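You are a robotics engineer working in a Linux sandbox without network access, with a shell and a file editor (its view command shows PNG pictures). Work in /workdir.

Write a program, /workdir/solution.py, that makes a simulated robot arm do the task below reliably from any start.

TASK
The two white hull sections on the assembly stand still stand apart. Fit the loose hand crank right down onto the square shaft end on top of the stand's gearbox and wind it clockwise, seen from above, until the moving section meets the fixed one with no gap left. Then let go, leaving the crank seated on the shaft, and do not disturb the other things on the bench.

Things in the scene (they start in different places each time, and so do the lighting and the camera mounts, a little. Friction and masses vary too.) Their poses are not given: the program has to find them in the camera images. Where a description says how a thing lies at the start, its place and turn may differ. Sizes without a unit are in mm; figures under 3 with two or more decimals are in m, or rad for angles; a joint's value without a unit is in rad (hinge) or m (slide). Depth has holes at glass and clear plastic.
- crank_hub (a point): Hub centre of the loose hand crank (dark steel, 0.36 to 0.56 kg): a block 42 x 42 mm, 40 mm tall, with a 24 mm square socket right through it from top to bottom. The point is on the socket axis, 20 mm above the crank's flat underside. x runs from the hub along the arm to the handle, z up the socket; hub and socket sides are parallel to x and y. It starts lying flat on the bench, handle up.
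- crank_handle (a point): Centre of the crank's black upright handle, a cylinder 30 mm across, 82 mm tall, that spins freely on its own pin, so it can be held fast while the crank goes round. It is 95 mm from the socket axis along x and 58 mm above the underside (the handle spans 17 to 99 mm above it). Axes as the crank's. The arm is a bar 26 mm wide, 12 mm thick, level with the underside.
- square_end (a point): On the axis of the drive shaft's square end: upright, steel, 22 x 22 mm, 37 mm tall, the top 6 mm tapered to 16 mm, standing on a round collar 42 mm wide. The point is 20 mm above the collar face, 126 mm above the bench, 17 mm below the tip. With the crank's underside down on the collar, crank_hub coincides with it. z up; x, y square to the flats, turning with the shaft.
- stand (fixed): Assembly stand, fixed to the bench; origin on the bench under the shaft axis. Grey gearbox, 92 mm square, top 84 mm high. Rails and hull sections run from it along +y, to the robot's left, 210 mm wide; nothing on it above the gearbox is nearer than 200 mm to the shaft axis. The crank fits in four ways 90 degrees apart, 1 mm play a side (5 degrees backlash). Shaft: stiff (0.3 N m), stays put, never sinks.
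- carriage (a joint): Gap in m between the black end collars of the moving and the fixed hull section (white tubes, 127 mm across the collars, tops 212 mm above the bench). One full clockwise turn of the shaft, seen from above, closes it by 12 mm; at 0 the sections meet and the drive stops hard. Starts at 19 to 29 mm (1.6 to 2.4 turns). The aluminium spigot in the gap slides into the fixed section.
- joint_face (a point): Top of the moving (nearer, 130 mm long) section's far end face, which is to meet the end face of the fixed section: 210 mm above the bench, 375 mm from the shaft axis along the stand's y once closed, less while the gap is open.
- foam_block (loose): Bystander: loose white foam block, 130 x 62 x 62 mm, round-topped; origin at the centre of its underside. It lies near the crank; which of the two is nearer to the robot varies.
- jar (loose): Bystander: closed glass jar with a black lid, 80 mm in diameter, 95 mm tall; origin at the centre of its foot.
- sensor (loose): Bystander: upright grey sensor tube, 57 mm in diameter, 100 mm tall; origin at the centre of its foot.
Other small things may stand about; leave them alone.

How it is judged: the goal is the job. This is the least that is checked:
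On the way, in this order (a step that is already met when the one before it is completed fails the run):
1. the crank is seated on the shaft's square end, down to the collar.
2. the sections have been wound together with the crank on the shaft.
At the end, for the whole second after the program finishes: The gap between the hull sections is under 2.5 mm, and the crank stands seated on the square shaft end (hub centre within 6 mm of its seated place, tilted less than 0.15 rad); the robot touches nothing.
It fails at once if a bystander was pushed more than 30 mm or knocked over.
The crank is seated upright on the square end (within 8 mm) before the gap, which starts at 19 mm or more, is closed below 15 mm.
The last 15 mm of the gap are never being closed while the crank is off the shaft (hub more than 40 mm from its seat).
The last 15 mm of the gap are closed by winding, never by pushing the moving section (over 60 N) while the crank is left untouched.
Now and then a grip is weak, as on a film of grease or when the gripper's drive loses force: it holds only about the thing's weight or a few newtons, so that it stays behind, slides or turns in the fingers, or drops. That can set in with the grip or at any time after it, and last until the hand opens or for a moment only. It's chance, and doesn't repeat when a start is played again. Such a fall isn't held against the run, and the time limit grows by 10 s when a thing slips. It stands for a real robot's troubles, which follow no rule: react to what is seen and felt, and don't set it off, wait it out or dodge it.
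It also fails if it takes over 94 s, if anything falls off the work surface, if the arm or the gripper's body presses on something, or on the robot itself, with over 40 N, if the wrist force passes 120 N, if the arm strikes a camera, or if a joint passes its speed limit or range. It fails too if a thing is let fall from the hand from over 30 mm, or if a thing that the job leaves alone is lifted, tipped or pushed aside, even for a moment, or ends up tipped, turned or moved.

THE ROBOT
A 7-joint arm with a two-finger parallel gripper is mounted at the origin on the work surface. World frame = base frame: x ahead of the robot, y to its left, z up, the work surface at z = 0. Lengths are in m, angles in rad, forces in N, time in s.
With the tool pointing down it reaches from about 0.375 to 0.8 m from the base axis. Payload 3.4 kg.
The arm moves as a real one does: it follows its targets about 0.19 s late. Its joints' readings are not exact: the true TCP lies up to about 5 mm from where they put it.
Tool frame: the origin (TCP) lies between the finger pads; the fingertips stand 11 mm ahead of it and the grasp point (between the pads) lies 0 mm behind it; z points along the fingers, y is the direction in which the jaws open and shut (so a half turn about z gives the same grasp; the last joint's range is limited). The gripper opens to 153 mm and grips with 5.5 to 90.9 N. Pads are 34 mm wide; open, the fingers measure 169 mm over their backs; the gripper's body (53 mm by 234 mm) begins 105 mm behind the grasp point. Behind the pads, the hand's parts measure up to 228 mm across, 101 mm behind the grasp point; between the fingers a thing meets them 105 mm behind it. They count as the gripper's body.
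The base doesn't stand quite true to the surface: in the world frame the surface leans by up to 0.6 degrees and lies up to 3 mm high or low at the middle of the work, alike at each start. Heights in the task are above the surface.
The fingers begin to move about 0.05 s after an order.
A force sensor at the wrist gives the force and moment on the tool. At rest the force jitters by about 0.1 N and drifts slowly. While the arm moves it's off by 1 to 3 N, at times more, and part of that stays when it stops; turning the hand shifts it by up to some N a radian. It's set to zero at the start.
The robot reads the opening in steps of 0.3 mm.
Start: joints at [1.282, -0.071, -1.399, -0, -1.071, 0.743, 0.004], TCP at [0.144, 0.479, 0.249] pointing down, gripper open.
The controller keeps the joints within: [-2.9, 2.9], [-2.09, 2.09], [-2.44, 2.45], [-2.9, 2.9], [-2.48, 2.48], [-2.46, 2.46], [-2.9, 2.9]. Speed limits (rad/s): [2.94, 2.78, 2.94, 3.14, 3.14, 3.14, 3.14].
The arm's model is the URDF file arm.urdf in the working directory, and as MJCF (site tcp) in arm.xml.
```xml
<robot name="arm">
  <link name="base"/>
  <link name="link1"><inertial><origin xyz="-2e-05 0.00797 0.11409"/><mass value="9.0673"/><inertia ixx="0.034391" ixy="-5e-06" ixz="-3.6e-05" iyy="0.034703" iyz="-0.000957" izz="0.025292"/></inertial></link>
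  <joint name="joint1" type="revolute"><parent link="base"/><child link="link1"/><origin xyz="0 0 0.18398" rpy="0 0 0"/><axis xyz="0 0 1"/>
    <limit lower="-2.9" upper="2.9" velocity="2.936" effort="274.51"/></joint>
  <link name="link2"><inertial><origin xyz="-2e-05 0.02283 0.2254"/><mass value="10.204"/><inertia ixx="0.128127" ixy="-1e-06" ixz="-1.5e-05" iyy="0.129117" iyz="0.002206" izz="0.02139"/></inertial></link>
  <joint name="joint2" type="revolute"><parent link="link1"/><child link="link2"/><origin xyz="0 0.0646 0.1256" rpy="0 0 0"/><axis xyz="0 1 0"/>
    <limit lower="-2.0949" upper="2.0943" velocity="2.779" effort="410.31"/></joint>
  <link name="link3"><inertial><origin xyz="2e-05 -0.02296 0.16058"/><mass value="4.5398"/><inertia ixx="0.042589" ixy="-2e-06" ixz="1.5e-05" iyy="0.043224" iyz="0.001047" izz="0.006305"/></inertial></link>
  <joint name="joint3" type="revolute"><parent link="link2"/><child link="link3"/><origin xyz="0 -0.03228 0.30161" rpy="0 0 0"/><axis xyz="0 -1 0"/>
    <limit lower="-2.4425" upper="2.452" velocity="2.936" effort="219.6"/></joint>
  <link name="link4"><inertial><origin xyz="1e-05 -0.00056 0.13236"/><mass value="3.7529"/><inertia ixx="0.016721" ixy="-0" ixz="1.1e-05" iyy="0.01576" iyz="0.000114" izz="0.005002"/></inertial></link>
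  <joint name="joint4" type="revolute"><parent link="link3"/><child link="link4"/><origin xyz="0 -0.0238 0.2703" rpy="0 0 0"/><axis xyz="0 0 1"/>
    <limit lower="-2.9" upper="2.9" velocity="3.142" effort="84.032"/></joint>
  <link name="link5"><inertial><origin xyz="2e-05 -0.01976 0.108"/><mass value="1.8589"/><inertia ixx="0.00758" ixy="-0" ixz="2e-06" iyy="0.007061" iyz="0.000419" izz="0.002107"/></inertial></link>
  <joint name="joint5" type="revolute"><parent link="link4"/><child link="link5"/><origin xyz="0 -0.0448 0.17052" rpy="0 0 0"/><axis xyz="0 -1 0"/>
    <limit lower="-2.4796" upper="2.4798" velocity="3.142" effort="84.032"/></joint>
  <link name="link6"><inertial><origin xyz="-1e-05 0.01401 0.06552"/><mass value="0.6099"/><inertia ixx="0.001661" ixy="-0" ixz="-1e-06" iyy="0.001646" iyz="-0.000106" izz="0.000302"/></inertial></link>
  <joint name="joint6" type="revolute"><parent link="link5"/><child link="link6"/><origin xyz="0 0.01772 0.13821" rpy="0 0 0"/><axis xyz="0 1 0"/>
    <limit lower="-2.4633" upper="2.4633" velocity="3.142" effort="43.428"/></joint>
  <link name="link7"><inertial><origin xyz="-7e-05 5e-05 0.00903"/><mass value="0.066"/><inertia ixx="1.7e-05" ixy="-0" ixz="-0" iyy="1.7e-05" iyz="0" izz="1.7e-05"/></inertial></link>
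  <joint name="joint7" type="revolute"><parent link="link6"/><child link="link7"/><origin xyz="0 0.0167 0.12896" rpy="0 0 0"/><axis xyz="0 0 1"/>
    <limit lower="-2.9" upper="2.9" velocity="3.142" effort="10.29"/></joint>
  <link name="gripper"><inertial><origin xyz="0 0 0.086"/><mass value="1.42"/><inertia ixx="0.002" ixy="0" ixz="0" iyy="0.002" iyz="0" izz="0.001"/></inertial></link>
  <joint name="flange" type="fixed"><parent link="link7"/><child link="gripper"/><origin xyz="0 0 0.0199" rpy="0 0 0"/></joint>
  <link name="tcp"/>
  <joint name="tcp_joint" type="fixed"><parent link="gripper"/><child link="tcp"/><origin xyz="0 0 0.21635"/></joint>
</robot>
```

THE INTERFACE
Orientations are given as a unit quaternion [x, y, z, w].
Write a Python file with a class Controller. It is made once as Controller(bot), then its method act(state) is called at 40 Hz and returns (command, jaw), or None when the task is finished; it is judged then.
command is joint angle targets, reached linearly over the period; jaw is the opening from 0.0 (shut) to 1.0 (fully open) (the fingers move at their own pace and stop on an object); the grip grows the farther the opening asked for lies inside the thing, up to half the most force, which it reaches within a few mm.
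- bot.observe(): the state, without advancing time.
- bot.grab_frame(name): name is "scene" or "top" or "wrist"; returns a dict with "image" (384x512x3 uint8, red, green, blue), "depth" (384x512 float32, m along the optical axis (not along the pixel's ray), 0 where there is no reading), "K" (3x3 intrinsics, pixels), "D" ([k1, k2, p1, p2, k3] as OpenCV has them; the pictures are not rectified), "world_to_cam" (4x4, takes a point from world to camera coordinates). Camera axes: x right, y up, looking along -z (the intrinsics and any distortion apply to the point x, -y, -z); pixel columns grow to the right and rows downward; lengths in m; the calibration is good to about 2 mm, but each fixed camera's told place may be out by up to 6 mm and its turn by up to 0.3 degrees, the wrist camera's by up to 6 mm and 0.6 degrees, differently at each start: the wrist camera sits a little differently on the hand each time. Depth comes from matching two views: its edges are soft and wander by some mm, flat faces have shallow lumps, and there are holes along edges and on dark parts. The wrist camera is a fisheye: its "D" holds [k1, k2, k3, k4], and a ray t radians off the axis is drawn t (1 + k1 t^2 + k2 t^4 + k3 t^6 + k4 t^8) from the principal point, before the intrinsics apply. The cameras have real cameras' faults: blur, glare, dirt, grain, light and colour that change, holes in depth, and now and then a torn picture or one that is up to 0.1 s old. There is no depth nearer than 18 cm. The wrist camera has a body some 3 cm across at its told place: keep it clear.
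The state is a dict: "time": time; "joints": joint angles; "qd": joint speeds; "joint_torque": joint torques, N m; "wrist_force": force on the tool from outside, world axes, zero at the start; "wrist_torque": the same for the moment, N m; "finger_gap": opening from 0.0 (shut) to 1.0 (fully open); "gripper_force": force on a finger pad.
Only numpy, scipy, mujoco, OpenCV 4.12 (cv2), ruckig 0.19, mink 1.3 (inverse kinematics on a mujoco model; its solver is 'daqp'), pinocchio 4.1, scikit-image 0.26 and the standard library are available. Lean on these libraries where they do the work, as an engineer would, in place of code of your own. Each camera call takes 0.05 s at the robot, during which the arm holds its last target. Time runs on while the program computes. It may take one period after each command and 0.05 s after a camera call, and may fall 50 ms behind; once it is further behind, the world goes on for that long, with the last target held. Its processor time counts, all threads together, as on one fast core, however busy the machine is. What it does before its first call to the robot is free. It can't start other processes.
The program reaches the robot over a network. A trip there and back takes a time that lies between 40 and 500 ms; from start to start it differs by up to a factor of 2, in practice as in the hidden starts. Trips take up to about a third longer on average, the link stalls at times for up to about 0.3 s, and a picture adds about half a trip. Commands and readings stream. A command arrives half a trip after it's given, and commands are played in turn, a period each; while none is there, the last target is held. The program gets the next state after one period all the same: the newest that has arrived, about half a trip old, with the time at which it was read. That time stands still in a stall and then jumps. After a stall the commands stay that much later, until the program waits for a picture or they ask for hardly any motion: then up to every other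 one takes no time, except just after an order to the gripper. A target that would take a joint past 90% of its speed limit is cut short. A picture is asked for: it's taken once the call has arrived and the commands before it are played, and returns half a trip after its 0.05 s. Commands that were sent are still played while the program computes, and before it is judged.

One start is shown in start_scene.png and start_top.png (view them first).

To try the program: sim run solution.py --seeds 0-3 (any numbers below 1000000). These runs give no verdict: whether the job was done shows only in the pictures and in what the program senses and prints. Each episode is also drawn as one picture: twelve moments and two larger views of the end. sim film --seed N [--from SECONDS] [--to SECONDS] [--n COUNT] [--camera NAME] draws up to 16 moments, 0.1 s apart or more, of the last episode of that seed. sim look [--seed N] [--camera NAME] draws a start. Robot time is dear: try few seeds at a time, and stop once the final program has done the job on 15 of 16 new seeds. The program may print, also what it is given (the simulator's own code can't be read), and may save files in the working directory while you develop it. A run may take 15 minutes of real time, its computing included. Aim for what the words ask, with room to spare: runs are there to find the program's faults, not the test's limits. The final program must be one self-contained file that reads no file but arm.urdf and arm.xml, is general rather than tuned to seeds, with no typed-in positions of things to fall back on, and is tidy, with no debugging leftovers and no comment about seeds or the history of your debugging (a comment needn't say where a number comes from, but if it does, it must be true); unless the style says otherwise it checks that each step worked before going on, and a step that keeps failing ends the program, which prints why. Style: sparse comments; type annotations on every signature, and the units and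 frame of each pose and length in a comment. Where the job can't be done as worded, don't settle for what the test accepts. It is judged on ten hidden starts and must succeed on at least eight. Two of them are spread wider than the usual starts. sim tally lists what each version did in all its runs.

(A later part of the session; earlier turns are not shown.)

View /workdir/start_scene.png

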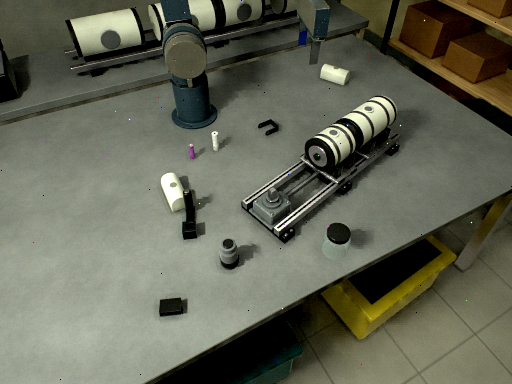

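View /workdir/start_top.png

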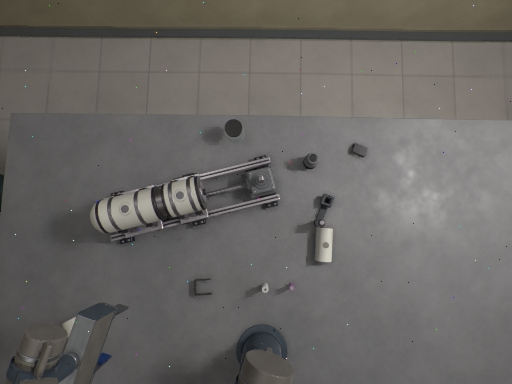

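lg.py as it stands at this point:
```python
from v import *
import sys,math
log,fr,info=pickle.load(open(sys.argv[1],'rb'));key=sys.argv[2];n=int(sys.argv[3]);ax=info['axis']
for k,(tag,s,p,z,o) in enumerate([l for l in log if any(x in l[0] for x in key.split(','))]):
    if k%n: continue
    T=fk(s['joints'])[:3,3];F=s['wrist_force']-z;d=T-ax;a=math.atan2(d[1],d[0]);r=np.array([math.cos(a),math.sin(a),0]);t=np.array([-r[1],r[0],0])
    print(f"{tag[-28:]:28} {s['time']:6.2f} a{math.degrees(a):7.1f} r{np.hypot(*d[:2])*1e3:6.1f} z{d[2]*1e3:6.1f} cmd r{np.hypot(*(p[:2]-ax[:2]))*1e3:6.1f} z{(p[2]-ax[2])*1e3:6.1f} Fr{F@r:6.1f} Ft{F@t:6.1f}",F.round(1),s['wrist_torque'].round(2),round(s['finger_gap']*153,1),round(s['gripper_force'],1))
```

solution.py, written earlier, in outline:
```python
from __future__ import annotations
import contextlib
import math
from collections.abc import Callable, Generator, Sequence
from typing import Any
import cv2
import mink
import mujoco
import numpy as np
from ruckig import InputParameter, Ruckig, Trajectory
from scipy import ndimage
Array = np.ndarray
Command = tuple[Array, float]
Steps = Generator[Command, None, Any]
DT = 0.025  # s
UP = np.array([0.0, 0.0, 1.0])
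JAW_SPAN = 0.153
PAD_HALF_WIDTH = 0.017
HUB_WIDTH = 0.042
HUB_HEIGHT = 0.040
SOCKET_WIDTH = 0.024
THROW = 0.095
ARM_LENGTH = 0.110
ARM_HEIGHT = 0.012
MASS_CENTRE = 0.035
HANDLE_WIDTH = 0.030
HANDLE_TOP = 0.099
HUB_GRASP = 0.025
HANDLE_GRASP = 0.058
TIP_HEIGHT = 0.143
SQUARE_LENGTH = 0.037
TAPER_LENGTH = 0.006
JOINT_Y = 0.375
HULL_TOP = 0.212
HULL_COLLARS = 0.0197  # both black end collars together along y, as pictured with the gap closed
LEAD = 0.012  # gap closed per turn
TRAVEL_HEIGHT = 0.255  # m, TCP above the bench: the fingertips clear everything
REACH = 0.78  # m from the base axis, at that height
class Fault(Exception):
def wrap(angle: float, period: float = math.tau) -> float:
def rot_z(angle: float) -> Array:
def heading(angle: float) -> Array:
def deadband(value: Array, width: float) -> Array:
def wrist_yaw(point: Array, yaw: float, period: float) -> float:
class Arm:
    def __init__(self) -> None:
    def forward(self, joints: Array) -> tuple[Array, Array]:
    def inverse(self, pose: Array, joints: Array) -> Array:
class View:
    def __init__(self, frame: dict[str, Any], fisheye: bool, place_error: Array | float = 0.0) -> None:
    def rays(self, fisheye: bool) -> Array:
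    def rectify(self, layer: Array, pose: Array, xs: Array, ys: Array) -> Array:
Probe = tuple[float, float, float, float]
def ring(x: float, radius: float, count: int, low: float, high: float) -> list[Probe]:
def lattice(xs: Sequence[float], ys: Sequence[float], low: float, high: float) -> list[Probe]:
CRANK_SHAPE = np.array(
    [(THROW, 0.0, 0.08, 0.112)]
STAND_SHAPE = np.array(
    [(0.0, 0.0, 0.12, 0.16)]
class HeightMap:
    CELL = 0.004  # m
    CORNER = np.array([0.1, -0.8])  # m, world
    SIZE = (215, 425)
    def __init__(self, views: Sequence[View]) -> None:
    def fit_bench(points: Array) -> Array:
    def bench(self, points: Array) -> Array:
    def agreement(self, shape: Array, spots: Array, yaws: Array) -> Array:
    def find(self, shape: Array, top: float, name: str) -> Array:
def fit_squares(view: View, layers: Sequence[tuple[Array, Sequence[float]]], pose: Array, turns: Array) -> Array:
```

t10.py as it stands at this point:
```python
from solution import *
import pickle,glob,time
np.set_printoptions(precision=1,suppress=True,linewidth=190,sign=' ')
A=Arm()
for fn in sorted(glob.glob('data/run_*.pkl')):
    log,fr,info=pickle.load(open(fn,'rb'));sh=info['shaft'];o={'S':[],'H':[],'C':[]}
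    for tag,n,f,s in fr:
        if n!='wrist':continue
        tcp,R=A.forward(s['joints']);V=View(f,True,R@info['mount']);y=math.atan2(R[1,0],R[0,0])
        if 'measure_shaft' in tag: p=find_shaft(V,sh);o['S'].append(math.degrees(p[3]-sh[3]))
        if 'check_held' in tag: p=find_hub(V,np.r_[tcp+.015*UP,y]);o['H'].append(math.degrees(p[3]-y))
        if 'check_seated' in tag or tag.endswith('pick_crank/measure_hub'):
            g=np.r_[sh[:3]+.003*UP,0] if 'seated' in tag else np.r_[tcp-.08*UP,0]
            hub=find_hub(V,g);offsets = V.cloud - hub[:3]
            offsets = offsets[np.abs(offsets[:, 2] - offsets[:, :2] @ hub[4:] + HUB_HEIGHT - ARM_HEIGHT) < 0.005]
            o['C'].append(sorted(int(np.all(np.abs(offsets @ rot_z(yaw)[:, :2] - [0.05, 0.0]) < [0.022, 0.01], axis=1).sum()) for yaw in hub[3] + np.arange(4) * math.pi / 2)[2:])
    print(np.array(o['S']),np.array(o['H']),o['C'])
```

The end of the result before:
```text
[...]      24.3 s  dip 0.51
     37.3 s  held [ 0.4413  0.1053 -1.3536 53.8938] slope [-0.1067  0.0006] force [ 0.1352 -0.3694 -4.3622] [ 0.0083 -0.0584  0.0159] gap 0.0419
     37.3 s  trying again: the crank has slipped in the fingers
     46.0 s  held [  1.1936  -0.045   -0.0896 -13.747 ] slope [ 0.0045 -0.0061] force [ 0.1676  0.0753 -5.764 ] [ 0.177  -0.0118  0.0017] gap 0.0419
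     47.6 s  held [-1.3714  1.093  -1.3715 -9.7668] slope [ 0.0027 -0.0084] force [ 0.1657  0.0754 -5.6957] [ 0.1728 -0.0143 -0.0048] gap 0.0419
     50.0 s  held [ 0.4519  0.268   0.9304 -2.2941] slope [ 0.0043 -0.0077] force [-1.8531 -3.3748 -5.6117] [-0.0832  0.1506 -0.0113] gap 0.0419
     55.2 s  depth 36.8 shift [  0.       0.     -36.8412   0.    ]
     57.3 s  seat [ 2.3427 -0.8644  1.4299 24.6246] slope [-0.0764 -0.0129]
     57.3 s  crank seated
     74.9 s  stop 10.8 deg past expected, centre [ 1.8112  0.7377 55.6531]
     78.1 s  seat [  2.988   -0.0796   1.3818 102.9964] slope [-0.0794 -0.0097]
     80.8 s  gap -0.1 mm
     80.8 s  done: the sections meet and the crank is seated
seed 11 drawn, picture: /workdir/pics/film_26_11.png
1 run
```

```bash
cd /workdir; sim film --seed 10 --from 16 --to 32 --n 12 --camera wrist; sim film --seed 11 --from 16.8 --to 38 --n 16 --camera scene;  python lg.py data/run_8217102406.pkl lower 4 | tail -16; python lg.py data/run_5318145584.pkl lower,put_back 8
```

```text
picture: /workdir/pics/part_0_10.png
picture: /workdir/pics/part_1_11.png
t_crank/fit_crank/lower/step  20.85 a  -21.5 r   1.6 z  33.0 cmd r   1.6 z  30.6 Fr   0.2 Ft   0.9 [0.6 0.7 0.2] [-0.07 -0.21 -0.09] 42.4 44.5
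t_crank/fit_crank/lower/step  20.95 a  -23.3 r   1.4 z  31.4 cmd r   1.6 z  30.1 Fr   0.5 Ft  -0.0 [ 0.4 -0.2 -0. ] [-0.06 -0.2  -0.09] 42.4 44.5
t_crank/fit_crank/lower/step  21.05 a  -23.1 r   1.5 z  30.8 cmd r   1.6 z  29.6 Fr   0.2 Ft   0.0 [ 0.2 -0.   0.4] [-0.06 -0.2  -0.09] 42.4 44.5
t_crank/fit_crank/lower/step  21.15 a  -20.7 r   1.7 z  30.6 cmd r   1.6 z  29.1 Fr   0.0 Ft   0.2 [ 0.1  0.2 -0. ] [-0.06 -0.2  -0.09] 42.4 44.5
t_crank/fit_crank/lower/step  21.25 a  -20.1 r   1.8 z  30.3 cmd r   1.6 z  28.6 Fr   0.1 Ft   0.2 [ 0.2  0.1 -0.2] [-0.06 -0.19 -0.09] 42.4 44.5
t_crank/fit_crank/lower/step  21.35 a  -20.7 r   1.7 z  29.6 cmd r   1.6 z  28.1 Fr  -0.2 Ft  -0.2 [-0.2 -0.1  0. ] [-0.06 -0.2  -0.09] 42.4 44.5
t_crank/fit_crank/lower/step  21.45 a  -21.4 r   1.6 z  29.0 cmd r   1.6 z  27.6 Fr  -0.3 Ft   0.1 [-0.2  0.2  0.2] [-0.06 -0.19 -0.09] 42.4 44.5
t_crank/fit_crank/lower/step  21.55 a  -21.6 r   1.6 z  28.5 cmd r   1.6 z  27.1 Fr  -0.3 Ft   0.3 [-0.1  0.4 -0.1] [-0.06 -0.19 -0.09] 42.4 44.5
t_crank/fit_crank/lower/step  21.65 a  -21.4 r   1.6 z  28.0 cmd r   1.6 z  26.6 Fr  -0.3 Ft   0.4 [-0.1  0.5 -0. ] [-0.06 -0.2  -0.09] 42.4 44.5
t_crank/fit_crank/lower/step  21.75 a  -21.3 r   1.6 z  27.5 cmd r   1.6 z  26.1 Fr  -0.1 Ft   0.4 [0.1 0.4 0.1] [-0.06 -0.2  -0.09] 42.4 44.5
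t_crank/fit_crank/lower/step  21.85 a  -21.4 r   1.6 z  27.0 cmd r   1.6 z  25.6 Fr  -0.1 Ft   0.6 [0.1 0.6 0.2] [-0.06 -0.2  -0.09] 42.4 44.5
t_crank/fit_crank/lower/step  21.95 a  -21.5 r   1.6 z  26.5 cmd r   1.6 z  25.1 Fr  -0.0 Ft   0.4 [0.1 0.4 0. ] [-0.06 -0.2  -0.09] 42.4 44.5
t_crank/fit_crank/lower/step  22.05 a  -21.4 r   1.6 z  26.0 cmd r   1.6 z  24.6 Fr  -0.1 Ft   0.2 [-0.   0.3  0.4] [-0.06 -0.19 -0.08] 42.4 44.5
t_crank/fit_crank/lower/step  22.15 a  -21.5 r   1.6 z  25.5 cmd r   1.6 z  24.1 Fr   0.0 Ft   0.4 [0.1 0.3 0.2] [-0.06 -0.19 -0.09] 42.4 44.5
t_crank/fit_crank/lower/step  22.25 a  -21.5 r   1.6 z  25.0 cmd r   1.6 z  23.6 Fr  -0.4 Ft   0.5 [-0.2  0.6  0.1] [-0.07 -0.2  -0.09] 42.4 44.5
t_crank/fit_crank/lower/step  22.35 a  -21.7 r   1.6 z  24.7 cmd r   1.6 z  23.1 Fr  -0.9 Ft  -0.0 [-0.9  0.3  6.5] [-0.03  0.06 -0.08] 42.4 44.5
t_crank/fit_crank/lower/step  18.23 a   29.8 r   0.6 z  65.2 cmd r   0.7 z  65.1 Fr   0.3 Ft   0.1 [ 0.2  0.2 -1.3] [-0.12  0.15 -0.02] 41.9 45.4
t_crank/fit_crank/lower/step  18.43 a   15.8 r   0.8 z  65.2 cmd r   0.7 z  63.5 Fr   0.1 Ft  -0.2 [ 0.1 -0.2 -1.2] [-0.12  0.16 -0.01] 41.9 45.4
t_crank/fit_crank/lower/step  18.63 a    8.6 r   1.0 z  64.4 cmd r   0.7 z  61.9 Fr  -0.3 Ft   0.1 [-0.3  0.1 -1. ] [-0.12  0.15 -0.01] 41.9 45.4
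t_crank/fit_crank/lower/step  18.83 a    8.2 r   1.3 z  62.7 cmd r   0.7 z  60.3 Fr   2.7 Ft   1.0 [2.5 1.4 1.4] [ 0.17 -0.46 -0.02] 41.9 45.4
t_crank/fit_crank/lower/step  19.03 a   11.4 r   1.7 z  61.4 cmd r   0.8 z  58.7 Fr   4.1 Ft   1.3 [3.8 2.1 6. ] [ 0.4  -0.88 -0.02] 41.9 45.4
t_crank/fit_crank/lower/step  19.23 a   14.8 r   1.8 z  59.4 cmd r   1.0 z  57.1 Fr   6.4 Ft   1.1 [5.9 2.7 0.1] [ 0.59 -1.31  0.  ] 41.9 45.4
t_crank/fit_crank/lower/step  19.43 a   16.8 r   1.8 z  57.8 cmd r   1.2 z  55.5 Fr   5.7 Ft   1.1 [ 5.2  2.8 -0.4] [ 0.5  -1.14  0.  ] 41.9 45.4
t_crank/fit_crank/lower/step  19.63 a   19.4 r   1.8 z  56.1 cmd r   1.4 z  53.9 Fr   5.3 Ft   0.5 [ 4.8  2.2 -0.1] [ 0.44 -1.02 -0.  ] 41.9 45.4
t_crank/fit_crank/lower/step  19.83 a   21.7 r   1.8 z  54.5 cmd r   1.6 z  50.8 Fr   5.2 Ft   0.1 [ 4.7  2.  -0.2] [ 0.45 -1.05  0.01] 41.9 45.4
t_crank/fit_crank/lower/step  20.03 a   22.4 r   1.9 z  52.0 cmd r   1.7 z  46.8 Fr   4.6 Ft   0.2 [ 4.2  1.9 -0.4] [ 0.42 -0.95  0.01] 41.9 45.4
t_crank/fit_crank/lower/step  20.23 a   17.6 r   1.9 z  48.0 cmd r   1.9 z  42.8 Fr   5.6 Ft   0.9 [5.  2.5 0.5] [ 0.46 -1.05  0.  ] 41.9 45.4
t_crank/fit_crank/lower/step  20.43 a   15.3 r   1.9 z  44.1 cmd r   2.0 z  38.8 Fr   5.2 Ft   0.7 [ 4.8  2.  -0.1] [ 0.45 -1.01  0.01] 41.9 45.4
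t_crank/fit_crank/lower/step  20.63 a   12.3 r   1.9 z  40.1 cmd r   2.2 z  34.8 Fr   4.7 Ft   0.4 [ 4.5  1.4 -0.5] [ 0.4  -0.92 -0.  ] 41.9 45.4
t_crank/fit_crank/lower/step  20.83 a   11.1 r   1.9 z  36.1 cmd r   2.3 z  30.8 Fr   3.8 Ft   0.8 [ 3.6  1.5 -0.1] [ 0.34 -0.79 -0.  ] 41.9 45.4
t_crank/fit_crank/lower/step  21.03 a   11.8 r   1.9 z  32.1 cmd r   2.4 z  29.9 Fr   3.2 Ft   1.1 [ 2.9  1.7 -0.1] [ 0.32 -0.67 -0.  ] 41.9 45.4
ack/move_to_height/move/step  21.33 a   11.1 r   1.9 z  30.9 cmd r   2.4 z  32.2 Fr  -2.3 Ft  -0.1 [-2.3 -0.5  8.1] [0.59 0.08 0.01] 41.9 45.4
ack/move_to_height/move/step  21.53 a   11.2 r   1.9 z  31.1 cmd r   2.4 z  61.1 Fr   0.2 Ft  -1.3 [ 0.5 -1.3 -4.4] [ 0.36 -0.52 -0.01] 41.9 45.4
ack/move_to_height/move/step  21.73 a   30.8 r   1.9 z  46.7 cmd r   2.4 z 119.4 Fr   4.7 Ft  -2.9 [ 5.6 -0.1 -8.3] [ 0.9  -1.95  0.01] 41.9 45.4
ack/move_to_height/move/step  21.93 a   48.4 r   0.8 z  97.3 cmd r   2.4 z 167.5 Fr  -2.8 Ft  -0.2 [-1.7 -2.2 -4.6] [-0.13  0.15 -0.02] 41.9 45.4
ack/move_to_height/move/step  22.13 a   -2.5 r   3.2 z 152.2 cmd r   2.4 z 177.0 Fr  -3.4 Ft  -4.6 [-3.6 -4.5 -3.1] [-0.11  0.14 -0.02] 41.9 45.4
ver_crank/put_back/move/step  22.33 a   -3.1 r   3.3 z 175.0 cmd r  10.5 z 177.0 Fr  -1.6 Ft  -3.5 [-1.8 -3.4 -4.3] [-0.12  0.12 -0.02] 41.9 45.4
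ver_crank/put_back/move/step  22.53 a -135.2 r   5.3 z 173.8 cmd r  37.7 z 177.0 Fr   2.6 Ft   1.1 [-1.1 -2.6 -6.8] [0.05 0.09 0.  ] 41.9 45.4
ver_crank/put_back/move/step  22.73 a -135.0 r  29.6 z 175.1 cmd r  65.0 z 177.0 Fr   4.6 Ft   0.5 [-2.9 -3.6 -8.2] [-0.07  0.15 -0.01] 41.9 45.4
ver_crank/put_back/move/step  22.93 a -135.3 r  56.8 z 175.3 cmd r  92.3 z 177.0 Fr   2.3 Ft  -0.2 [-1.8 -1.5 -3.8] [-0.04  0.14 -0.02] 41.9 45.4
ver_crank/put_back/move/step  23.13 a -135.4 r  84.0 z 175.3 cmd r 119.6 z 177.0 Fr   0.9 Ft  -1.0 [-1.4  0.1 -6.4] [ 0.02  0.13 -0.03] 41.9 45.4
ver_crank/put_back/move/step  23.33 a -135.5 r 111.2 z 175.3 cmd r 146.9 z 177.0 Fr   0.1 Ft  -1.3 [-1.   0.9 -4.3] [ 0.05  0.11 -0.04] 41.9 45.4
ver_crank/put_back/move/step  23.53 a -135.6 r 138.4 z 175.3 cmd r 174.2 z 177.0 Fr  -2.3 Ft  -1.4 [ 0.6  2.6 -7.3] [ 0.09  0.06 -0.03] 41.9 45.4
ver_crank/put_back/move/step  23.73 a -135.6 r 165.7 z 175.4 cmd r 193.6 z 177.0 Fr  -1.0 Ft  -1.6 [-0.4  1.9 -7.2] [ 0.11  0.04 -0.03] 41.9 45.4
r_crank/put_back/settle/wait  23.93 a -135.6 r 189.0 z 175.4 cmd r 193.9 z 177.0 Fr   0.9 Ft  -0.5 [-1.  -0.3 -5.3] [ 0.    0.15 -0.03] 41.9 45.4
r_crank/put_back/settle/wait  24.13 a -135.4 r 193.5 z 175.9 cmd r 193.9 z 177.0 Fr  -0.3 Ft  -0.4 [-0.1  0.5 -5.5] [ 0.15 -0.02 -0.02] 41.9 45.4
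ver_crank/put_back/move/step  24.33 a -135.3 r 193.4 z 176.5 cmd r 194.4 z 177.0 Fr   0.2 Ft  -0.2 [-0.2  0.  -5.5] [ 0.12 -0.01 -0.01] 41.9 45.4
ver_crank/put_back/move/step  24.53 a -135.2 r 193.7 z 177.1 cmd r 202.0 z 177.0 Fr  -0.4 Ft  -0.7 [-0.2  0.7 -5.3] [ 0.19 -0.01 -0.01] 41.9 45.4
ack/move_to_height/move/step  24.73 a -133.5 r 199.2 z 177.6 cmd r 204.0 z 176.9 Fr   1.2 Ft  -0.8 [-1.4 -0.3 -5. ] [ 0.09 -0.02 -0.01] 41.9 45.4
ack/move_to_height/move/step  24.93 a -132.4 r 203.8 z 176.7 cmd r 204.0 z 164.6 Fr   0.5 Ft   0.2 [-0.1 -0.5 -5.6] [ 0.09  0.02 -0.02] 41.9 45.4
ack/move_to_height/move/step  25.13 a -132.1 r 203.8 z 170.5 cmd r 204.0 z 128.0 Fr   0.2 Ft   0.3 [ 0.1 -0.4 -3.8] [ 0.1  -0.03 -0.01] 41.9 45.4
ack/move_to_height/move/step  25.33 a -132.4 r 203.9 z 139.8 cmd r 204.0 z  88.0 Fr   1.7 Ft   1.0 [-0.4 -1.9 -5.3] [ 0.13  0.   -0.02] 41.9 45.4
ack/move_to_height/move/step  25.53 a -132.7 r 204.0 z 100.5 cmd r 204.0 z  48.0 Fr   2.5 Ft  -0.8 [-2.3 -1.3 -4. ] [ 0.12  0.   -0.02] 41.9 45.4
ack/move_to_height/move/step  25.73 a -132.7 r 204.0 z  60.7 cmd r 204.0 z  13.1 Fr  -1.3 Ft  -1.0 [ 0.1  1.6 -5. ] [ 0.13 -0.01 -0.02] 41.9 45.4
ack/move_to_height/move/step  25.93 a -132.9 r 204.1 z  23.0 cmd r 204.0 z   3.7 Fr  -0.4 Ft  -0.1 [ 0.2  0.3 -6.7] [ 0.12 -0.01 -0.02] 41.9 45.4
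er_crank/put_back/lower/step  26.13 a -132.9 r 204.1 z   5.4 cmd r 204.0 z  -0.8 Fr   0.1 Ft  -0.6 [-0.5  0.4 -6.1] [ 0.15  0.01 -0.01] 41.9 45.4
er_crank/put_back/lower/step  26.33 a -132.0 r 203.8 z   3.0 cmd r 204.0 z  -6.8 Fr   0.3 Ft   0.4 [ 0.1 -0.5 -4.6] [ 0.11 -0.03 -0.01] 41.9 45.4
er_crank/put_back/lower/step  26.53 a -132.3 r 203.9 z  -4.4 cmd r 204.0 z -12.8 Fr  -0.3 Ft   0.1 [ 0.3  0.2 -4.8] [ 0.14  0.01 -0.02] 41.9 45.4
er_crank/put_back/lower/step  26.73 a -132.4 r 203.9 z -10.8 cmd r 204.0 z -18.8 Fr  -0.2 Ft  -0.1 [ 0.1  0.3 -5.3] [ 0.13  0.   -0.01] 41.9 45.4
er_crank/put_back/lower/step  26.93 a -132.4 r 203.9 z -16.7 cmd r 204.0 z -24.8 Fr  -0.3 Ft  -0.5 [-0.2  0.5 -5.8] [ 0.13 -0.01 -0.02] 41.9 45.4
/recover_crank/put_back/step  27.13 a -132.4 r 203.9 z -22.8 cmd r 202.5 z -29.9 Fr   0.4 Ft   0.7 [ 0.2 -0.8 -4.7] [ 0.13 -0.01 -0.01] 41.9 45.4
/recover_crank/put_back/step  27.33 a -132.5 r 203.3 z -28.0 cmd r 200.5 z -35.9 Fr   0.7 Ft  -0.0 [-0.5 -0.5 -5.7] [ 0.1  -0.01 -0.02] 41.9 45.4
/recover_crank/put_back/step  27.53 a -133.1 r 201.1 z -33.8 cmd r 198.7 z -42.0 Fr  -0.1 Ft  -0.5 [-0.3  0.4 -5.2] [ 0.14 -0.   -0.02] 41.9 45.4
/recover_crank/put_back/step  27.73 a -133.6 r 199.2 z -40.0 cmd r 197.2 z -48.3 Fr   0.7 Ft  -0.2 [-0.6 -0.4 -5.2] [ 0.13 -0.   -0.01] 41.9 45.4
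/recover_crank/put_back/step  27.93 a -134.1 r 197.6 z -46.2 cmd r 196.0 z -54.6 Fr   0.1 Ft  -0.5 [-0.5  0.3 -5.4] [ 0.13 -0.   -0.02] 41.9 45.4
/recover_crank/put_back/step  28.13 a -134.5 r 196.4 z -52.5 cmd r 195.0 z -61.1 Fr   0.3 Ft  -0.6 [-0.6  0.2 -4.5] [ 0.13 -0.   -0.01] 41.9 45.4
er_crank/put_back/lower/step  28.33 a -134.8 r 195.3 z -58.9 cmd r 194.7 z -63.8 Fr   0.1 Ft   0.1 [-0.  -0.1 -5. ] [ 0.14  0.   -0.01] 41.9 45.4
er_crank/put_back/lower/step  28.53 a -135.0 r 194.9 z -63.4 cmd r 194.7 z -65.8 Fr  -0.3 Ft  -1.1 [-0.6  1.  -5.4] [ 0.14  0.02 -0.01] 41.9 45.4
er_crank/put_back/lower/step  28.73 a -134.9 r 194.7 z -64.8 cmd r 194.7 z -67.8 Fr  -0.1 Ft  -0.2 [-0.   0.2 -5.1] [ 0.12 -0.01 -0.01] 41.9 45.4
er_crank/put_back/lower/step  28.93 a -134.9 r 194.8 z -67.0 cmd r 194.7 z -69.8 Fr  -0.4 Ft   0.5 [ 0.7 -0.1 -5.1] [ 0.14  0.01 -0.02] 41.9 45.4
er_crank/put_back/lower/step  29.13 a -135.0 r 194.8 z -69.1 cmd r 194.7 z -71.8 Fr  -0.2 Ft  -0.4 [-0.2  0.4 -5.6] [ 0.13  0.   -0.02] 41.9 45.4
er_crank/put_back/lower/step  29.33 a -134.7 r 194.8 z -70.4 cmd r 194.7 z -73.8 Fr  -0.5 Ft  -2.0 [-1.   1.7  5. ] [-0.49  0.26 -0.11] 41.9 45.4
er_crank/put_back/lower/step  29.53 a -134.7 r 194.7 z -72.4 cmd r 194.7 z -75.8 Fr  -1.4 Ft  -0.8 [0.5 1.6 5.3] [-0.47 -0.14  0.05] 41.9 45.4
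er_crank/put_back/lower/step  29.73 a -134.8 r 194.8 z -74.9 cmd r 194.7 z -77.8 Fr  -1.9 Ft  -0.8 [0.8 2.  5.4] [-0.5  -0.25  0.07] 41.9 45.4
er_crank/put_back/lower/step  37.50 a -134.9 r 194.9 z -65.2 cmd r 194.9 z -66.6 Fr   0.1 Ft   0.4 [ 0.2 -0.3 -3.9] [-0.09 -0.08  0.01] 41.9 45.4
er_crank/put_back/lower/step  37.70 a -134.9 r 194.9 z -65.6 cmd r 194.9 z -68.6 Fr  -0.4 Ft  -0.3 [ 0.1  0.5 -2.6] [-0.06 -0.06  0.01] 41.9 45.5
er_crank/put_back/lower/step  37.90 a -135.0 r 194.9 z -67.9 cmd r 194.9 z -70.6 Fr  -0.3 Ft  -0.5 [-0.1  0.6 -1.7] [-0.05 -0.02 -0.01] 41.9 45.4
er_crank/put_back/lower/step  38.10 a -135.0 r 194.9 z -70.1 cmd r 194.9 z -72.6 Fr  -0.1 Ft  -0.8 [-0.5  0.6 -2.3] [-0.05  0.01 -0.02] 41.9 45.5
er_crank/put_back/lower/step  38.30 a -134.9 r 194.9 z -71.9 cmd r 194.9 z -74.6 Fr  -0.4 Ft  -0.4 [ 0.   0.6 -2.4] [-0.06  0.02 -0.02] 41.9 45.4
er_crank/put_back/lower/step  38.50 a -134.9 r 194.9 z -73.9 cmd r 194.9 z -76.6 Fr  -0.5 Ft  -0.8 [-0.2  0.9 -2.3] [-0.05  0.01 -0.01] 41.9 45.4
er_crank/put_back/lower/step  38.70 a -134.9 r 194.9 z -75.9 cmd r 194.9 z -78.6 Fr  -0.1 Ft  -0.0 [ 0.   0.1 -1.8] [-0.05  0.   -0.01] 41.9 45.5
t_crank/fit_crank/lower/step  51.01 a  132.6 r   0.2 z  65.2 cmd r   0.1 z  65.1 Fr  -0.3 Ft  -0.3 [ 0.4  0.  -0.4] [-0.12  0.16 -0.02] 41.9 45.3
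t_crank/fit_crank/lower/step  51.21 a   18.8 r   0.2 z  65.2 cmd r   0.1 z  63.5 Fr  -0.2 Ft   0.1 [-0.3  0.   0.1] [-0.12  0.17 -0.01] 41.9 45.3
t_crank/fit_crank/lower/step  51.41 a    0.4 r   0.4 z  64.4 cmd r   0.1 z  61.9 Fr   0.1 Ft  -0.3 [ 0.2 -0.3  0.2] [-0.12  0.15 -0.02] 41.9 45.3
t_crank/fit_crank/lower/step  51.61 a   52.3 r   0.1 z  62.4 cmd r   0.1 z  60.3 Fr   0.0 Ft   0.5 [-0.4  0.3  0.3] [-0.13  0.16 -0.02] 41.9 45.3
t_crank/fit_crank/lower/step  51.81 a   43.5 r   0.1 z  60.8 cmd r   0.1 z  58.7 Fr  -0.3 Ft  -0.3 [-0.  -0.4 -0.2] [-0.12  0.16 -0.01] 41.9 45.3
t_crank/fit_crank/lower/step  52.01 a   42.7 r   0.1 z  59.2 cmd r   0.1 z  57.1 Fr   0.2 Ft   0.1 [ 0.   0.2 -0.2] [-0.12  0.15 -0.02] 41.9 45.3
t_crank/fit_crank/lower/step  52.21 a   44.1 r   0.1 z  57.6 cmd r   0.1 z  55.5 Fr  -0.1 Ft  -0.0 [-0.  -0.1 -0.2] [-0.13  0.16 -0.02] 41.9 45.3
t_crank/fit_crank/lower/step  52.41 a   44.5 r   0.1 z  56.0 cmd r   0.1 z  53.9 Fr   0.2 Ft  -0.3 [ 0.4 -0.1 -0.1] [-0.14  0.16 -0.02] 41.9 45.3
t_crank/fit_crank/lower/step  52.61 a   45.2 r   0.1 z  54.4 cmd r   0.1 z  50.8 Fr   0.5 Ft   0.0 [ 0.3  0.4 -0.4] [-0.13  0.16 -0.02] 41.9 45.3
t_crank/fit_crank/lower/step  52.81 a   11.6 r   0.2 z  52.0 cmd r   0.1 z  46.8 Fr   0.3 Ft  -0.5 [ 0.4 -0.4  0.1] [-0.12  0.15 -0.01] 41.9 45.3
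t_crank/fit_crank/lower/step  53.01 a   86.3 r   0.1 z  47.9 cmd r   0.1 z  42.8 Fr  -0.0 Ft   0.1 [-0.1 -0.  -0.1] [-0.12  0.16 -0.02] 41.9 45.3
t_crank/fit_crank/lower/step  53.21 a   58.1 r   0.1 z  44.0 cmd r   0.1 z  38.8 Fr  -0.5 Ft   0.2 [-0.5 -0.3  0.1] [-0.13  0.16 -0.02] 41.9 45.3
t_crank/fit_crank/lower/step  53.41 a   43.7 r   0.1 z  40.1 cmd r   0.1 z  34.8 Fr   0.1 Ft  -0.1 [ 0.1 -0.1  0.3] [-0.13  0.16 -0.01] 41.9 45.3
t_crank/fit_crank/lower/step  53.61 a   45.0 r   0.1 z  36.1 cmd r   0.1 z  30.8 Fr   0.1 Ft   0.2 [-0.1  0.3  0.4] [-0.12  0.16 -0.02] 41.9 45.3
t_crank/fit_crank/lower/step  53.81 a   52.3 r   0.1 z  32.1 cmd r   0.1 z  29.9 Fr   0.1 Ft   0.1 [-0.   0.1  0.2] [-0.13  0.14 -0.02] 41.9 45.3
t_crank/fit_crank/lower/step  54.01 a  111.7 r   0.1 z  30.1 cmd r   0.1 z  28.9 Fr   0.1 Ft  -0.2 [0.1 0.2 0.1] [-0.12  0.16 -0.02] 41.9 45.3
t_crank/fit_crank/lower/step  54.21 a   15.1 r   0.2 z  29.4 cmd r   0.1 z  27.9 Fr   0.1 Ft  -0.1 [ 0.1 -0.1  0.2] [-0.13  0.15 -0.02] 41.9 45.3
t_crank/fit_crank/lower/step  54.41 a   60.3 r   0.1 z  28.2 cmd r   0.1 z  26.9 Fr   0.4 Ft   0.3 [-0.1  0.5  0.3] [-0.12  0.16 -0.02] 41.9 45.3
t_crank/fit_crank/lower/step  54.61 a   62.4 r   0.2 z  27.2 cmd r   0.1 z  25.9 Fr  -0.0 Ft  -0.3 [ 0.2 -0.1  0.1] [-0.13  0.15 -0.02] 41.9 45.3
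t_crank/fit_crank/lower/step  54.81 a   62.3 r   0.2 z  26.2 cmd r   0.1 z  24.9 Fr   0.2 Ft  -0.2 [0.3 0.1 0.1] [-0.13  0.15 -0.02] 41.9 45.3
t_crank/fit_crank/lower/step  55.01 a   54.0 r   0.2 z  25.5 cmd r   0.1 z  23.9 Fr   0.3 Ft   1.0 [-0.6  0.8  6.7] [-0.02  0.34 -0.03] 41.9 45.3
```

View /workdir/pics/part_0_10.png

View /workdir/pics/part_1_11.png

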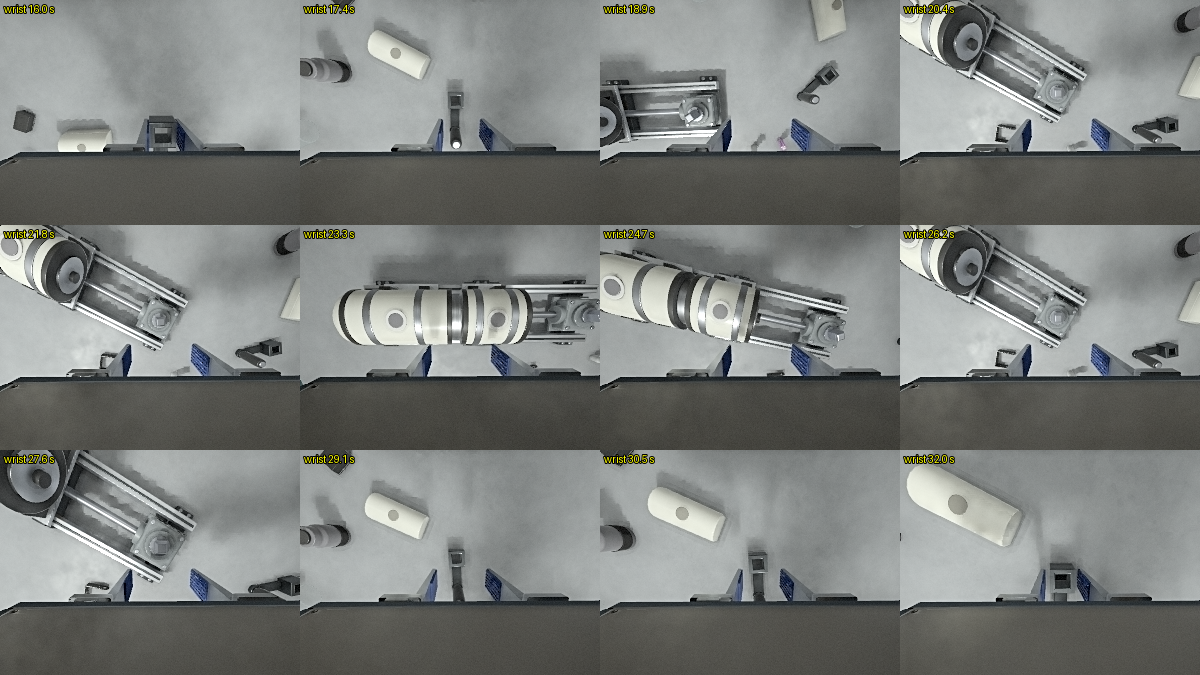

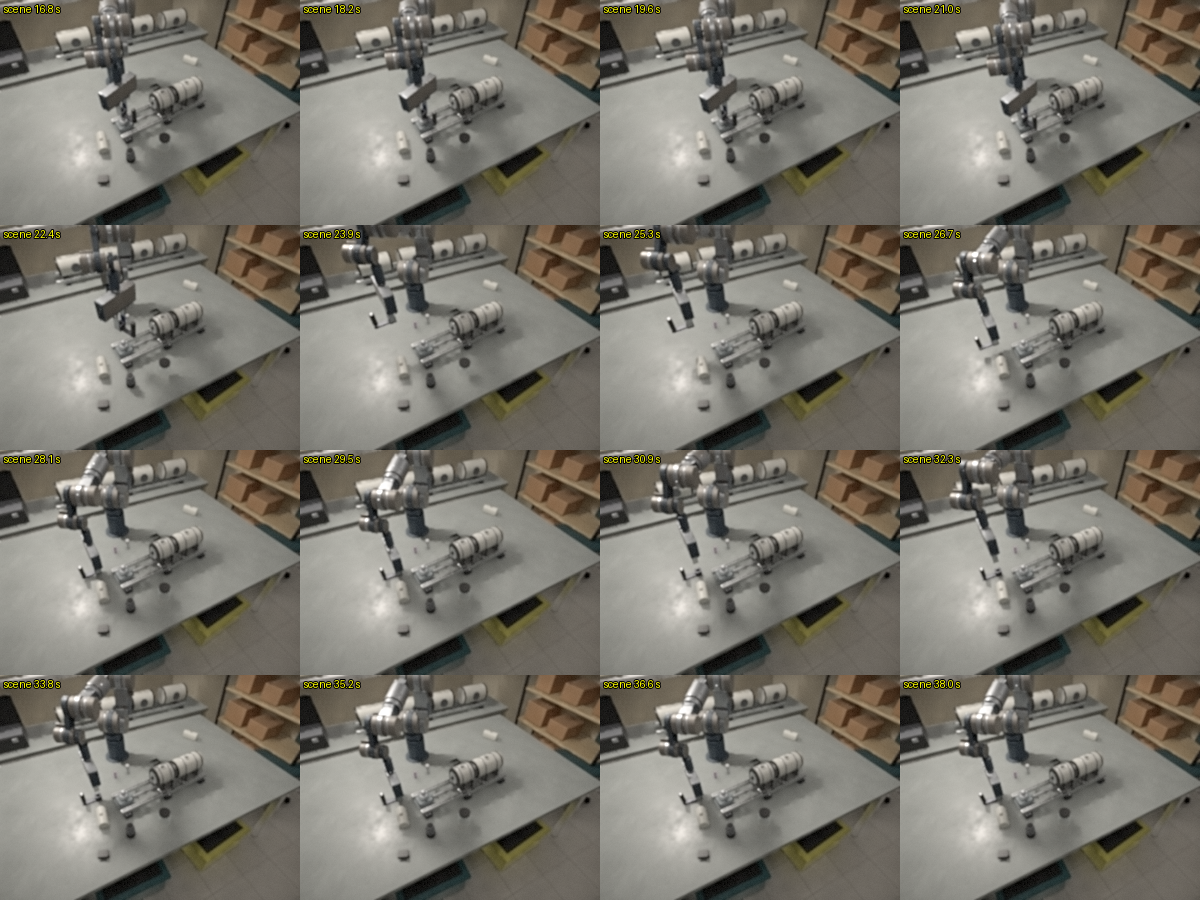

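```bash
cd /workdir; python lg.py data/run_8217102406.pkl fit_crank 2 | sed -n 10,32p | cut -c1-40,100-; python lg.py data/run_5318145584.pkl fit_crank 1 | awk '$2>17.2 && $2<17.9' | cut -c1-40,100-;  python lg.py data/run_5318145584.pkl pick_crank 3 | awk '$2>35.5 && $2<38' | cut -c1-70,100-
cat > t11.py <<'E'
from solution import *
import pickle,glob,time
np.set_printoptions(precision=1,suppress=True,linewidth=220,sign=' ')
A=Arm()
for fn in sorted(glob.glob('data/run_*.pkl')):
    log,fr,info=pickle.load(open(fn,'rb'));sh=info['shaft'];o=[]
    for tag,n,f,s in fr:
        if n!='wrist':continue
        tcp,R=A.forward(s['joints']);V=View(f,True,R@info['mount']);y=math.atan2(R[1,0],R[0,0])
        if tag.endswith('pick_crank/measure_hub'):
            try: hub=find_crank(V,np.r_[tcp-.08*UP,y])
            except Fault: continue
            P=(V.cloud-hub[:3])@rot_z(hub[3]);b=P[(abs(P[:,2]+.028)<.004)&(abs(P[:,0]-.055)<.015)&(abs(P[:,1])<.022)]
            d=math.degrees(wrap(hub[3]-y,math.pi));o.append([d,d+math.degrees(np.percentile(b[:,1],[2,98]).mean()/.055),np.ptp(np.percentile(b[:,1],[2,98]))*1e3])
    print(np.array(o).ravel())
E
python t11.py
```

```text
ount_crank/fit_crank/holding  13.93 a -1[-0.3 -0.7 -6.9] [ 0.13 -0.11 -0.03] 42.4 44.5
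ount_crank/fit_crank/holding  13.98 a -1[ 0.9 -0.2 -5.1] [ 0.12 -0.12 -0.03] 42.4 44.5
ount_crank/fit_crank/holding  14.03 a -1[ 0.2  1.7 -4.6] [ 0.11 -0.13 -0.02] 42.4 44.5
ount_crank/fit_crank/holding  14.08 a -1[-1.6  2.  -2.8] [ 0.1  -0.13 -0.03] 42.4 44.5
ount_crank/fit_crank/holding  14.13 a -1[-0.5  1.  -3.7] [ 0.1  -0.13 -0.02] 42.4 44.5
ount_crank/fit_crank/holding  14.18 a -1[-0.8  0.5 -3.5] [ 0.1  -0.12 -0.02] 42.4 44.5
ount_crank/fit_crank/holding  14.23 a -1[-1.8 -1.  -2.9] [ 0.09 -0.11 -0.02] 42.4 44.5
ount_crank/fit_crank/holding  14.28 a -1[-0.5  0.1 -3.2] [ 0.07 -0.11 -0.03] 42.4 42.3
ount_crank/fit_crank/holding  14.33 a -1[ 0.3  0.1 -1.1] [ 0.1  -0.11 -0.02] 42.7 28.3
sure_hub/measure/settle/wait  14.38 a -1[ 1.1 -0.2 -3.2] [ 0.09 -0.12 -0.03] 42.7 27.4
sure_hub/measure/settle/wait  14.43 a -1[ 1.3 -0.1 -1.1] [ 0.07 -0.12 -0.02] 42.7 27.4
sure_hub/measure/settle/wait  14.48 a -1[ 0.3  0.2 -2.3] [ 0.09 -0.13 -0.03] 42.7 27.4
sure_hub/measure/settle/wait  14.53 a -1[ 1.3  0.5 -3.1] [ 0.08 -0.14 -0.02] 42.7 27.3
sure_hub/measure/settle/wait  14.58 a -1[ 0.2 -0.2 -3.7] [ 0.11 -0.08 -0.02] 42.7 27.4
sure_hub/measure/settle/wait  14.63 a -1[ 0.2  0.2 -4. ] [ 0.12 -0.09 -0.03] 42.7 27.4
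sure_hub/measure/settle/wait  14.68 a -1[-0.1 -0.1 -4.1] [ 0.11 -0.1  -0.03] 42.7 27.3
sure_hub/measure/settle/wait  14.73 a -1[ 0.2  0.1 -4. ] [ 0.11 -0.12 -0.03] 42.7 27.3
ount_crank/fit_crank/holding  14.78 a -1[ 0.   0.3 -3.7] [ 0.12 -0.07 -0.03] 42.4 44.5
ount_crank/fit_crank/holding  15.15 a -1[ 0.3  0.2 -3.7] [ 0.1  -0.13 -0.02] 42.4 44.5
ount_crank/fit_crank/holding  15.20 a -1[ 0.1  0.2 -3.9] [ 0.1  -0.12 -0.02] 42.4 44.5
ount_crank/fit_crank/holding  15.25 a -1[ 0.2  0.2 -3.9] [ 0.1  -0.13 -0.02] 42.4 44.5
ount_crank/fit_crank/holding  15.30 a -1[ 0.2  0.1 -3.9] [ 0.09 -0.13 -0.02] 42.4 44.5
ount_crank/fit_crank/holding  15.35 a -1[-0.2 -0.2 -4.4] [ 0.05 -0.11 -0.02] 42.4 44.5
nk/fit_crank/zero_force/wait  17.33 a   [-1.9 -3.7 -5.4] [-0.13  0.15 -0.02] 41.9 45.3
nk/fit_crank/zero_force/wait  17.36 a   [-2.  -3.5 -5.5] [-0.12  0.15 -0.02] 41.9 45.3
nk/fit_crank/zero_force/wait  17.38 a   [-2.1 -3.6 -5.6] [-0.11  0.15 -0.02] 41.9 45.3
nk/fit_crank/zero_force/wait  17.41 a   [-1.9 -3.5 -5.3] [-0.12  0.15 -0.02] 41.9 45.3
nt_crank/fit_crank/move/step  17.43 a   [-0.2 -0.   4.1] [-0.04 -0.01 -0.02] 42.7 0.0
nt_crank/fit_crank/move/step  17.46 a   [ 3.1  4.2 -4.6] [ 0.34  0.   -0.03] 41.9 40.3
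nt_crank/fit_crank/move/step  17.48 a   [-0.8  0.6  0.1] [0.15 0.07 0.02] 41.9 45.4
nt_crank/fit_crank/move/step  17.51 a   [ 0.6  0.6 -0.6] [-0.01  0.04 -0.02] 41.9 45.4
nt_crank/fit_crank/move/step  17.53 a   [-0.2  0.6 -1.3] [-0.05  0.25 -0.01] 41.9 45.4
nt_crank/fit_crank/move/step  17.56 a   [ 0.6 -0.1 -0.8] [-0.14  0.12 -0.02] 41.9 45.4
nt_crank/fit_crank/move/step  17.58 a   [ 0.5  0.3 -1.5] [-0.1   0.15 -0.02] 41.9 45.4
nt_crank/fit_crank/move/step  17.61 a   [ 0.5 -0.1 -0.8] [-0.13  0.13 -0.02] 41.9 45.4
nt_crank/fit_crank/move/step  17.63 a   [ 0.3  0.1 -1.3] [-0.1   0.18 -0.02] 41.9 45.4
nt_crank/fit_crank/move/step  17.66 a   [ 0.4 -0.1 -1.2] [-0.13  0.13 -0.01] 41.9 45.4
nt_crank/fit_crank/move/step  17.68 a   [ 0.6 -0.1 -1.2] [-0.11  0.15 -0.01] 41.9 45.4
nt_crank/fit_crank/move/step  17.71 a   [ 0.3 -0.  -1.2] [-0.12  0.16 -0.01] 41.9 45.4
nt_crank/fit_crank/move/step  17.73 a   [ 0.3 -0.1 -0.9] [-0.11  0.16 -0.01] 41.9 45.4
nt_crank/fit_crank/move/step  17.76 a   [ 0.4  0.  -0.6] [-0.1   0.18 -0.01] 41.9 45.4
nt_crank/fit_crank/move/step  17.78 a   [ 0.7  0.1 -0.4] [-0.11  0.16 -0.02] 41.9 45.4
nt_crank/fit_crank/move/step  17.81 a   [ 1.   0.  -0.1] [-0.12  0.14 -0.02] 41.9 45.4
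nt_crank/fit_crank/move/step  17.83 a   [ 0.6 -0.1 -0.2] [-0.12  0.13 -0.02] 41.9 45.4
nt_crank/fit_crank/move/step  17.86 a   [ 0.1 -0.5 -0.2] [-0.12  0.13 -0.02] 41.9 45.4
nt_crank/fit_crank/move/step  17.88 a   [ 0.4 -0.5  0.3] [-0.13  0.13 -0.02] 41.9 45.4
k/pick_crank/zero_force/wait  35.54 a -134.8 r 194.9 z -80.0 cmd r 194[ 0.1  0.2 -0. ] [-0.05 -0.   -0.01] 54.1 0.0
t_crank/pick_crank/grip/wait  35.62 a -134.8 r 194.9 z -80.0 cmd r 194[-0.1  0.   0.1] [-0.04  0.   -0.02] 54.1 0.0
t_crank/pick_crank/grip/wait  35.69 a -134.8 r 194.9 z -80.0 cmd r 194[-0.   0.1 -0. ] [-0.05  0.01 -0.02] 54.1 0.0
t_crank/pick_crank/grip/wait  35.77 a -134.8 r 194.9 z -80.0 cmd r 194[0.  0.  0.1] [-0.05  0.   -0.01] 50.5 0.0
t_crank/pick_crank/grip/wait  35.84 a -134.8 r 194.9 z -80.0 cmd r 194[-0.2  0.1  0.7] [ 0.01 -0.06 -0.03] 41.9 45.3
t_crank/pick_crank/grip/wait  35.92 a -134.8 r 194.9 z -80.0 cmd r 194[-0.2  0.6  2.1] [ 0.07 -0.02 -0.03] 41.9 45.3
t_crank/pick_crank/grip/wait  35.99 a -134.8 r 194.9 z -80.0 cmd r 194[-0.2  0.6  3.4] [ 0.09  0.01 -0.03] 41.9 45.3
ank/move_to_height/move/step  36.07 a -134.8 r 194.9 z -80.0 cmd r 194[-0.5  0.9  4.4] [ 0.11  0.02 -0.03] 41.9 45.3
ank/move_to_height/move/step  36.14 a -134.8 r 194.9 z -80.0 cmd r 194[-0.7  0.7  5.6] [0.11 0.03 0.02] 41.9 45.4
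ank/move_to_height/move/step  36.22 a -134.8 r 194.9 z -80.0 cmd r 194[-0.7  0.9  6.3] [0.17 0.02 0.02] 41.9 45.4
ank/move_to_height/move/step  36.29 a -134.8 r 194.9 z -80.0 cmd r 194[0.2 0.3 4.3] [ 0.01 -0.18  0.03] 41.9 45.4
ank/move_to_height/move/step  36.37 a -135.0 r 195.0 z -79.7 cmd r 194[ 1.1 -0.3 -5.3] [ 0.01 -0.09 -0.  ] 41.9 45.4
ank/move_to_height/move/step  36.44 a -135.4 r 195.2 z -77.9 cmd r 194[-0.5  0.7 -5.8] [ 0.06  0.02 -0.01] 41.9 45.5
ank/move_to_height/move/step  36.52 a -135.4 r 195.2 z -74.1 cmd r 194[ 0.3  0.4 -4.8] [ 0.06  0.04 -0.02] 41.9 45.4
sure_hub/measure/settle/wait  36.59 a -135.1 r 195.0 z -69.7 cmd r 194[-0.4  0.  -4. ] [ 0.06  0.01 -0.02] 41.9 45.5
sure_hub/measure/settle/wait  36.67 a -134.7 r 194.8 z -66.5 cmd r 194[-0.2 -1.5 -4.6] [ 0.04 -0.01 -0.02] 41.9 45.4
sure_hub/measure/settle/wait  36.74 a -134.6 r 194.8 z -65.3 cmd r 194[ 0.3 -0.4 -4.2] [ 0.04 -0.04 -0.02] 41.9 45.4
sure_hub/measure/settle/wait  36.82 a -134.7 r 194.8 z -65.2 cmd r 194[ 0.1 -0.9 -4.8] [ 0.02 -0.02 -0.  ] 41.9 45.5
[  4.6   3.6  23.8   4.5   3.5  24.1]
[ 0.9 -0.7 25.1  0.8  0.3 25. ]
[  2.    2.4  25.    2.1   2.5  24. ]
[  3.5   2.6  23.8   3.8   2.6  24. ]
[]
[-1.8 -2.8 24.6 -0.3 -2.9 24.6]
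[]
[-1.3 -0.9 24.8 -0.7 -0.9 24.6 -1.7 -0.8 24.8 -0.4 -0.9 24.4  0.6  0.4 24.8  1.  -0.3 24.1]
[  1.5   1.1  25.4   0.7   1.1  24.8   1.7   1.1  24.1   1.1   0.9  24.9]
[  3.6   1.5  24.7   1.3   1.5  25.4   4.4   3.3  24.4   3.1   3.   24.1]
[  2.3   0.8  24.6   2.6   1.1  25.4]
```

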